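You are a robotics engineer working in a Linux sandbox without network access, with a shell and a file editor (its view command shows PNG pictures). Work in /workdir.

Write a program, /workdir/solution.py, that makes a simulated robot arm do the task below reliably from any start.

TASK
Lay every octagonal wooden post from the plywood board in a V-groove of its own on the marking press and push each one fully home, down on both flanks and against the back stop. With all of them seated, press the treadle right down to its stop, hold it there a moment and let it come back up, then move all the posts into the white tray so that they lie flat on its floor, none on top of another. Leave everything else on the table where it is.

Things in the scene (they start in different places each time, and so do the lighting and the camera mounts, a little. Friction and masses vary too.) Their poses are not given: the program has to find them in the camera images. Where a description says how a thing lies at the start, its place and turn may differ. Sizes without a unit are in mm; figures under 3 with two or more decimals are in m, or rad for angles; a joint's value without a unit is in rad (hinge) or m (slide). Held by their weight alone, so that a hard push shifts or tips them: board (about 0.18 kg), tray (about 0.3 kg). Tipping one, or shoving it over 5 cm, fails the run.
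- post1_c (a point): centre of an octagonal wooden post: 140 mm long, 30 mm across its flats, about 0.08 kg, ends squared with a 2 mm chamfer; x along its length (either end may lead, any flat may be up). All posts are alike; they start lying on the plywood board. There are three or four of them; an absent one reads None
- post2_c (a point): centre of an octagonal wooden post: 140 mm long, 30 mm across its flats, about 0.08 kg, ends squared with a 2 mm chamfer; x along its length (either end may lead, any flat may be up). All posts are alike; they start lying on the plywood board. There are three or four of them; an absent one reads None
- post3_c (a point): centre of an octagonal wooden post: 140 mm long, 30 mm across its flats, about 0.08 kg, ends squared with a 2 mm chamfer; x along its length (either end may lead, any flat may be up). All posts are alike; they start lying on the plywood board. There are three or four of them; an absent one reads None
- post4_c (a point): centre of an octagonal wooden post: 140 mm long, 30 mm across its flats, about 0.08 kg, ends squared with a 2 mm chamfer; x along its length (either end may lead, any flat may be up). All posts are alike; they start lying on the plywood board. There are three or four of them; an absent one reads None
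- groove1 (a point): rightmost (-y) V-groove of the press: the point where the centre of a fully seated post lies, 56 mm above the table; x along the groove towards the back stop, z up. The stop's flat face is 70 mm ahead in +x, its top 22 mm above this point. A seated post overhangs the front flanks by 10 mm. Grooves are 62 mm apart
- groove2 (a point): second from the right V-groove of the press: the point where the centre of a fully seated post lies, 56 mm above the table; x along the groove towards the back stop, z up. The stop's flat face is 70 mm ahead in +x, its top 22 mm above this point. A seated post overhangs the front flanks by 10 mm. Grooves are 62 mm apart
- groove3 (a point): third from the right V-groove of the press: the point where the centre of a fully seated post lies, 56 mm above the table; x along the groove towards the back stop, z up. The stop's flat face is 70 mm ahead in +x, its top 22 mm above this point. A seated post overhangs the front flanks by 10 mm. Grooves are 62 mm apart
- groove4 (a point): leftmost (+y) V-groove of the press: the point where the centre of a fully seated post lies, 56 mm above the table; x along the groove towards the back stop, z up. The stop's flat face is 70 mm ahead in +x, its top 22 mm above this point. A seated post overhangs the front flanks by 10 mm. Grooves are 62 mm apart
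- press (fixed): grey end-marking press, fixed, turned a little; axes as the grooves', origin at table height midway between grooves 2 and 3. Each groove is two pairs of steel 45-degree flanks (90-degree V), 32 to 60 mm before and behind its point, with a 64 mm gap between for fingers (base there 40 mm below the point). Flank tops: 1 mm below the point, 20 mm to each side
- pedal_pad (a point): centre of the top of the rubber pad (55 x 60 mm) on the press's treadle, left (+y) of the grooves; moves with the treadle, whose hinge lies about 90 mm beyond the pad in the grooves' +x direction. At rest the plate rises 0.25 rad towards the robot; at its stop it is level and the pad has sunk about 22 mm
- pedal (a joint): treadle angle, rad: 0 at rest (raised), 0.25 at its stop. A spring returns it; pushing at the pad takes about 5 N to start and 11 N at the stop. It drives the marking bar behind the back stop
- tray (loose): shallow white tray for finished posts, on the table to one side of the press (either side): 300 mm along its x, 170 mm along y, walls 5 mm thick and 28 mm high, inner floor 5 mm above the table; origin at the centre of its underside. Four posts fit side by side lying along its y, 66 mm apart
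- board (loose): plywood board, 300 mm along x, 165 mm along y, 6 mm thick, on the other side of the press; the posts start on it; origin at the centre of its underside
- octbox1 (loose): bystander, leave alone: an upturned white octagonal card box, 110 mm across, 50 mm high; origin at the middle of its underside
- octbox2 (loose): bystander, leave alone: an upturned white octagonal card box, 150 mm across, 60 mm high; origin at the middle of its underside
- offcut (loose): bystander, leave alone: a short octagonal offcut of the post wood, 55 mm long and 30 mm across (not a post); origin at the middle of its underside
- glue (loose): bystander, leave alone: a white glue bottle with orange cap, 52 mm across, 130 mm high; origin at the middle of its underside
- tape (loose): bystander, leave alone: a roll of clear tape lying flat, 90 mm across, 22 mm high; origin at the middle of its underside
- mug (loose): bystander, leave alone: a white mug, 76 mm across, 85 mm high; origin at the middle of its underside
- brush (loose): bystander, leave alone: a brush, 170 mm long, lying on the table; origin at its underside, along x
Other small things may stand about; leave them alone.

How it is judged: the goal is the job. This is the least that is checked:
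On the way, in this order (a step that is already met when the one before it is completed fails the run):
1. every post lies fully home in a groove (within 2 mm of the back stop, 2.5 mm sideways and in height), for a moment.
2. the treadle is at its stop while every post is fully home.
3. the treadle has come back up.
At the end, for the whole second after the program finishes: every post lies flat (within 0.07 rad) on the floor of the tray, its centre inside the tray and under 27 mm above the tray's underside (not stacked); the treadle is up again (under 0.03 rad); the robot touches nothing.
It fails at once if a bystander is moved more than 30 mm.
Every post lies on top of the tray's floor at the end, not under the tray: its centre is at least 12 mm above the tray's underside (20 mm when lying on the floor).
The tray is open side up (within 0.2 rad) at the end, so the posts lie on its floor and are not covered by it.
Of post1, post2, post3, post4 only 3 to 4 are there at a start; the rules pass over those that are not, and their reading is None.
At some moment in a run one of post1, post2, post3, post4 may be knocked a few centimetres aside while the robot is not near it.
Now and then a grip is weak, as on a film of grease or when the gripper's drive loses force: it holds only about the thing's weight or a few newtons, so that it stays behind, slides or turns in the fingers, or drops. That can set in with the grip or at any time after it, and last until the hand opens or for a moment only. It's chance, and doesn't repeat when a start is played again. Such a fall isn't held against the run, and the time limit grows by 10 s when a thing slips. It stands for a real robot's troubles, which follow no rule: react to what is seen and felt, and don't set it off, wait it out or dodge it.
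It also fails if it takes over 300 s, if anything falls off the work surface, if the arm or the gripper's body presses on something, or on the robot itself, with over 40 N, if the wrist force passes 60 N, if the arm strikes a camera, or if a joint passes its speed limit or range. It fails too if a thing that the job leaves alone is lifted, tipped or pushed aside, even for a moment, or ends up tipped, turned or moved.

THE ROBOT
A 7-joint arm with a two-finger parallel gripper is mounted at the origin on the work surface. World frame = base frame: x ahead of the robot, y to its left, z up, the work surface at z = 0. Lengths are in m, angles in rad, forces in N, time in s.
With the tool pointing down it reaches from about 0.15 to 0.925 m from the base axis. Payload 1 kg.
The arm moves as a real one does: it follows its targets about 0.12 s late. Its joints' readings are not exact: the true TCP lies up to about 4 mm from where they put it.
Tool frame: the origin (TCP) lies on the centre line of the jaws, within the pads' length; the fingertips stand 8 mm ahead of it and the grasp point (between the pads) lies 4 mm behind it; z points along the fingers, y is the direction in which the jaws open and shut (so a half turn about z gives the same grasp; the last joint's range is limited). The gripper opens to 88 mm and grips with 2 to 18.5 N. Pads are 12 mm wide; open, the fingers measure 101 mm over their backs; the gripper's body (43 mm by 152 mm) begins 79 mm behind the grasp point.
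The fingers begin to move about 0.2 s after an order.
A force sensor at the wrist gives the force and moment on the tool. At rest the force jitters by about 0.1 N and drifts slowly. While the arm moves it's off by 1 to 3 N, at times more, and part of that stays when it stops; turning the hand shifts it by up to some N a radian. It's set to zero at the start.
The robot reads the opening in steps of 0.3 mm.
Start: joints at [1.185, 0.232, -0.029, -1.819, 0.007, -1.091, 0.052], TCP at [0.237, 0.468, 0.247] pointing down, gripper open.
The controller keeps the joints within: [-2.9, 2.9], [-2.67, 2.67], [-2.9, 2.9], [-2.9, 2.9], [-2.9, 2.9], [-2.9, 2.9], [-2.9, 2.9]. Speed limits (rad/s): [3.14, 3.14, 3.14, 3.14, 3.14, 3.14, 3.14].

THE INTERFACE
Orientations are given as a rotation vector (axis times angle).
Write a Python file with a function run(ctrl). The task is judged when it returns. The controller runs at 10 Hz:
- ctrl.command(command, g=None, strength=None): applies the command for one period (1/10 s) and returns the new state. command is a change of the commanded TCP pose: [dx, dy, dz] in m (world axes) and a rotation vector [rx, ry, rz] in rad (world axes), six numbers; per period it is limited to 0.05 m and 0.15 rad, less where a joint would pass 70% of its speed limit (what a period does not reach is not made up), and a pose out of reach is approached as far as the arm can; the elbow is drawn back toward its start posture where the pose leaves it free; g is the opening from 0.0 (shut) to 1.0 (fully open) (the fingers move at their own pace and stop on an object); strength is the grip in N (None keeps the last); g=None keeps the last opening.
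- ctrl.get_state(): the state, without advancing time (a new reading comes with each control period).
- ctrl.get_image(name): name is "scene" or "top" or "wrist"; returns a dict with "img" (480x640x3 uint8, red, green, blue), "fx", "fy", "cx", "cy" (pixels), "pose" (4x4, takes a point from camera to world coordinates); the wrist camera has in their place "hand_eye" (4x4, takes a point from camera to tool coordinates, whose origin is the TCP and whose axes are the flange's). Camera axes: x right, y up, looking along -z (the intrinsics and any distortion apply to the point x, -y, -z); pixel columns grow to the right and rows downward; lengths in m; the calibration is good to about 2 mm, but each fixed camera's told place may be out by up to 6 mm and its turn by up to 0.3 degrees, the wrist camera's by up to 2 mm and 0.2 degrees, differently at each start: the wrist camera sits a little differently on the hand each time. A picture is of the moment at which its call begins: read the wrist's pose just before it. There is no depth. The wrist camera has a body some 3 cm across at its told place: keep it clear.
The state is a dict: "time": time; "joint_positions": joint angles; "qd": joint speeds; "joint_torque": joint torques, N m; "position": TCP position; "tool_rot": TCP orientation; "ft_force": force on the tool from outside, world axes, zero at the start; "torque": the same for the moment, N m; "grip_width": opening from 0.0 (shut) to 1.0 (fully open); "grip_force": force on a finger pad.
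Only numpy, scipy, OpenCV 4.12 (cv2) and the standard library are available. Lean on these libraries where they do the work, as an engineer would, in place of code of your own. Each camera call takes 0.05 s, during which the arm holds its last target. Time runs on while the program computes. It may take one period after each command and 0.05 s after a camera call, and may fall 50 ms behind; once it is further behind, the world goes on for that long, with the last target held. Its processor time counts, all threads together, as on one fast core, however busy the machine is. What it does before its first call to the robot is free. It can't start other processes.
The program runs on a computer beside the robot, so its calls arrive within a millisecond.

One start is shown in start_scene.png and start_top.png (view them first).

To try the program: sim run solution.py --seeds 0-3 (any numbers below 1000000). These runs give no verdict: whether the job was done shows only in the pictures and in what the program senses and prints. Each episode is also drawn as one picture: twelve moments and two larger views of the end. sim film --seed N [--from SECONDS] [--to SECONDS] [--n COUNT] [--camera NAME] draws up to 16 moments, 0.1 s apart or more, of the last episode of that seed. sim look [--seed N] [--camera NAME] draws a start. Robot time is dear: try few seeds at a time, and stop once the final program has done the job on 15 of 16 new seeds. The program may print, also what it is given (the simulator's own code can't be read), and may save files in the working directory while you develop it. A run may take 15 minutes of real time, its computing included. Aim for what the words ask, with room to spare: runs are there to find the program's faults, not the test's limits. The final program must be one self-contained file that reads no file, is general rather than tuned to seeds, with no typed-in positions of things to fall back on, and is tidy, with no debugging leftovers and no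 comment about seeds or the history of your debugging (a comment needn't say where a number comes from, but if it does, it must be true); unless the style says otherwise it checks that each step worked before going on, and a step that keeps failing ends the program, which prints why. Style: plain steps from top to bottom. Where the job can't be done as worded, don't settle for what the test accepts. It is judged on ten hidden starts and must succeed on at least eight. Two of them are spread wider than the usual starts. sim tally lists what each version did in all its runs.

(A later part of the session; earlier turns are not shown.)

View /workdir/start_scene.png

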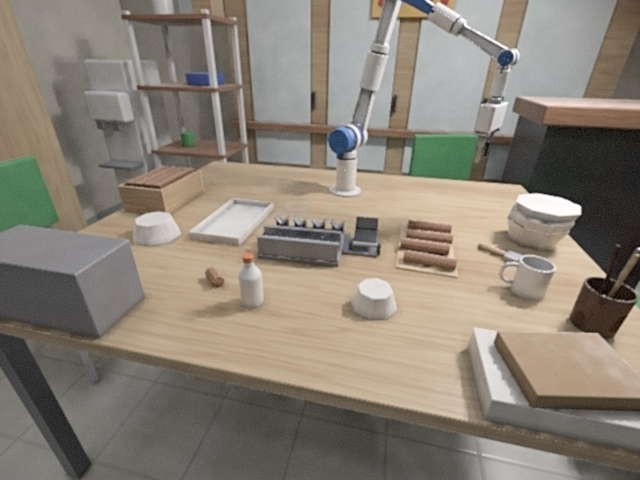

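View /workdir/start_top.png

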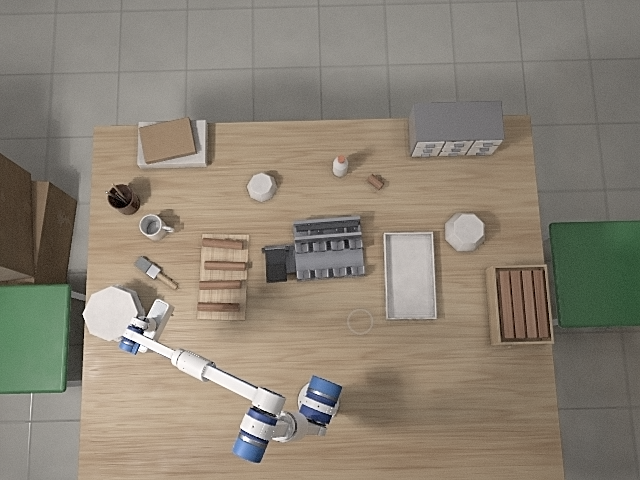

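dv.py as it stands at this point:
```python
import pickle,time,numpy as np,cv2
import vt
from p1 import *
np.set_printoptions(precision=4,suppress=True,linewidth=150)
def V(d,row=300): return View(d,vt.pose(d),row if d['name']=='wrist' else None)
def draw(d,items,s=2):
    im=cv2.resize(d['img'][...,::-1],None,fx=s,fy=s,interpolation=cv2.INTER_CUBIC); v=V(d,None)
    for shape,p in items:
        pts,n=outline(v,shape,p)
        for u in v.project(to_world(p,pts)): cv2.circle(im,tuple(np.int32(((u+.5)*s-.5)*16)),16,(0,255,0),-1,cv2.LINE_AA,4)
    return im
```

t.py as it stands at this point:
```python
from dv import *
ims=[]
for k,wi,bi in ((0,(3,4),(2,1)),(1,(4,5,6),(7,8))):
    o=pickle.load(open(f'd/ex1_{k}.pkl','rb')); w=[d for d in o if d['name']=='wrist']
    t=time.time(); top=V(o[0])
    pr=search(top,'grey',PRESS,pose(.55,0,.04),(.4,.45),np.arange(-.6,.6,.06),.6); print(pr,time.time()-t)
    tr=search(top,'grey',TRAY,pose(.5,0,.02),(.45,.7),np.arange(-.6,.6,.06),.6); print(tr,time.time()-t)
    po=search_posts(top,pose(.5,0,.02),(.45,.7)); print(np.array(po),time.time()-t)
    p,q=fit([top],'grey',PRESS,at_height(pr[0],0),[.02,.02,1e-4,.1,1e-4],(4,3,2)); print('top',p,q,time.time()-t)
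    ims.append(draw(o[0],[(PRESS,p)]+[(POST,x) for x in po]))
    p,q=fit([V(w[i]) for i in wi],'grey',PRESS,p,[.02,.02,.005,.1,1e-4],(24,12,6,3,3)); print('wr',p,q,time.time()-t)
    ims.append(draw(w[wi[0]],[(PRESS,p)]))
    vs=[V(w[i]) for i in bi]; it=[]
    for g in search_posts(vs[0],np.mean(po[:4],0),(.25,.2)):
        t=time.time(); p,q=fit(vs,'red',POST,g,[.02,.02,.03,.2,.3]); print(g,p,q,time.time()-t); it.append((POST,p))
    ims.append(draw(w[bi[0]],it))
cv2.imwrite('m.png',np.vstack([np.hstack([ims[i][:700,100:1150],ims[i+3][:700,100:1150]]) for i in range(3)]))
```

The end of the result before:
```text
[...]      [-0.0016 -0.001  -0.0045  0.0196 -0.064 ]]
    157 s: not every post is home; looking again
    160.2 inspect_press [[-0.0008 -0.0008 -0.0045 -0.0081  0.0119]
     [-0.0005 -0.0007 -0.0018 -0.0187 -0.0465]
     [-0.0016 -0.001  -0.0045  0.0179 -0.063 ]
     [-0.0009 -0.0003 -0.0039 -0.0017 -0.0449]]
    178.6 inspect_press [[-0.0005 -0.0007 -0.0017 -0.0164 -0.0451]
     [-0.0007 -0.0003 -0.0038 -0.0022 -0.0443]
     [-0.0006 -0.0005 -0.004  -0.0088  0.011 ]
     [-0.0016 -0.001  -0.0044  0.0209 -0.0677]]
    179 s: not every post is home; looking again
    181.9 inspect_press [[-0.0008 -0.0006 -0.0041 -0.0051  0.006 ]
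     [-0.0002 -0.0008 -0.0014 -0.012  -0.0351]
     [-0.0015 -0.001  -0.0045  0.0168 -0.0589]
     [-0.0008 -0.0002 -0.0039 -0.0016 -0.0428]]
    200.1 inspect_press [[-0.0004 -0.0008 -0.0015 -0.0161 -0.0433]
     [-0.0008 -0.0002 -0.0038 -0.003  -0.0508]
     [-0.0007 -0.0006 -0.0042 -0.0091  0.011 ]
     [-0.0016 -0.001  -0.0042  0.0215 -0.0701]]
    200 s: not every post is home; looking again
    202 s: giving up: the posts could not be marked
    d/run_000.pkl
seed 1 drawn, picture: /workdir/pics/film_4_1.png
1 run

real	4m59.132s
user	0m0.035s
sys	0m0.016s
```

```bash
cd /workdir; cat > t.py <<'E'
from dv import *
L=pickle.load(open('d/run_000.pkl','rb'))
ev=[e for e in L['ev'] if abs(e[0]-92.6)<.05]; n=ev[0][2]
ims=[]
for d in L['img'][n-2:n]:
    a=draw(d,[(POST,e[6][0]) for e in ev],3)[200:1000,500:1700]
    r=cv2.resize(np.uint8(V(d,None).red*255),None,fx=3,fy=3)[200:1000,500:1700]
    ims.append(np.hstack([a,np.dstack([r]*3)]))
print([e[6] for e in ev])
cv2.imwrite('m.png',np.vstack(ims))
e=[e for e in L['ev'] if abs(e[0]-12.9)<.05][0]; d=dict(L['img'][e[2]-1]); d['pose']=np.diag([1,-1,-1,1.])@d['hand_eye']; print(e)
r=cv2.resize(np.uint8(V(d,None).red*255),None,fx=2,fy=2)
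cv2.imwrite('m1.png',np.hstack([draw(d,[(POST,e[6][0])]),np.dstack([r]*3)]))
E
python3 t.py
```

View /workdir/m.png

View /workdir/m1.png

```text
[(array([0.4413, 0.0269, 0.0571, 3.0597, 0.0455]), np.float64(0.8793969849246231)), (array([ 0.437 , -0.0344,  0.0547,  3.0746,  0.043 ]), np.float64(0.8214285714285714)), (array([ 0.4371, -0.0344,  0.0547,  3.0746,  0.0428]), np.float64(0.8214285714285714)), (array([ 0.437 , -0.0344,  0.0547,  3.0747,  0.0429]), np.float64(0.8214285714285714)), (array([ 0.4289, -0.1587,  0.0542,  3.0702, -0.0059]), np.float64(0.765)), (array([ 0.4289, -0.1587,  0.0542,  3.0702, -0.0059]), np.float64(0.76)), (array([ 0.4289, -0.1587,  0.0542,  3.0702, -0.0058]), np.float64(0.76)), (array([ 0.4322, -0.0971,  0.054 ,  3.0954,  0.0622]), np.float64(0.7575757575757576)), (array([ 0.4322, -0.0971,  0.054 ,  3.0959,  0.0638]), np.float64(0.7575757575757576)), (array([ 0.4322, -0.0971,  0.054 ,  3.0959,  0.0637]), np.float64(0.7575757575757576)), (array([ 0.4169, -0.1266,  0.0579,  0.5815, -0.1538]), np.float64(0.15760869565217392)), (array([ 0.421 , -0.1217,  0.0716,  0.5892, -0.2167]), np.float64(0.1783783783783784)), (array([ 0.4171, -0.1264,  0.0585,  0.5792, -0.1567]), np.float64(0.14673913043478262)), (array([ 0.4879, -0.0918,  0.0645,  1.4998,  0.2592]), np.float64(0.41517857142857145)), (array([ 0.4883, -0.0899,  0.0673,  1.4985,  0.3572]), np.float64(0.4260089686098655)), (array([ 0.4839, -0.1089,  0.0318,  1.5072,  0.556 ]), np.float64(0.20833333333333334)), (array([ 0.4243, -0.0643,  0.0554,  0.5297, -0.0305]), np.float64(0.16042780748663102)), (array([ 0.4244, -0.0626,  0.069 ,  0.5367, -0.2188]), np.float64(0.16145833333333334)), (array([ 0.4212, -0.0617,  0.0553,  0.5725, -0.0612]), np.float64(0.15135135135135136)), (array([ 0.4399, -0.1326,  0.0323,  2.3786, -0.021 ]), np.float64(0.140625)), (array([ 0.4514, -0.1239,  0.0678,  2.199 , -0.4284]), np.float64(0.15196078431372548)), (array([ 0.4427, -0.1263,  0.048 ,  2.3193, -0.1304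]), np.float64(0.13366336633663367)), (array([ 0.4871, -0.0335,  0.0684,  1.507 ,  0.3278]), np.float64(0.02336448598130841)), (array([ 0.4877, -0.0325,  0.0658,  1.5083,  0.3234]), np.float64(0.06542056074766354)), (array([ 0.4939, -0.0232,  0.0328,  1.5153, -0.5925]), np.float64(0.3224043715846995)), (array([ 0.4251, -0.0013,  0.048 ,  0.5775,  0.0413]), np.float64(0.13020833333333334)), (array([ 0.4351, -0.0047,  0.076 ,  0.4978, -0.2168]), np.float64(0.16037735849056603)), (array([ 0.4238, -0.0006,  0.0461,  0.5896,  0.0405]), np.float64(0.13612565445026178)), (array([ 0.4455, -0.0668,  0.0439,  2.3717, -0.037 ]), np.float64(0.12755102040816327)), (array([ 0.4549, -0.0659,  0.0724,  2.2699, -0.4991]), np.float64(0.125)), (array([ 0.4454, -0.0669,  0.0437,  2.3727, -0.0404]), np.float64(0.12244897959183673)), (array([0.4532, 0.0012, 0.0387, 2.3446, 0.24  ]), np.float64(0.11049723756906077)), (array([ 0.4629, -0.0079,  0.0992,  2.3101, -0.8147]), np.float64(0.14351851851851852)), (array([0.4525, 0.0005, 0.0422, 2.3837, 0.2479]), np.float64(0.12568306010928962))]
(12.9, 'fit', 6, 1, 'post', array([0., 0., 0., 0., 0.]), (array([ 0.0021,  0.0007,  0.0041, -0.0028, -0.051 ]), np.float64(0.75)))
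```

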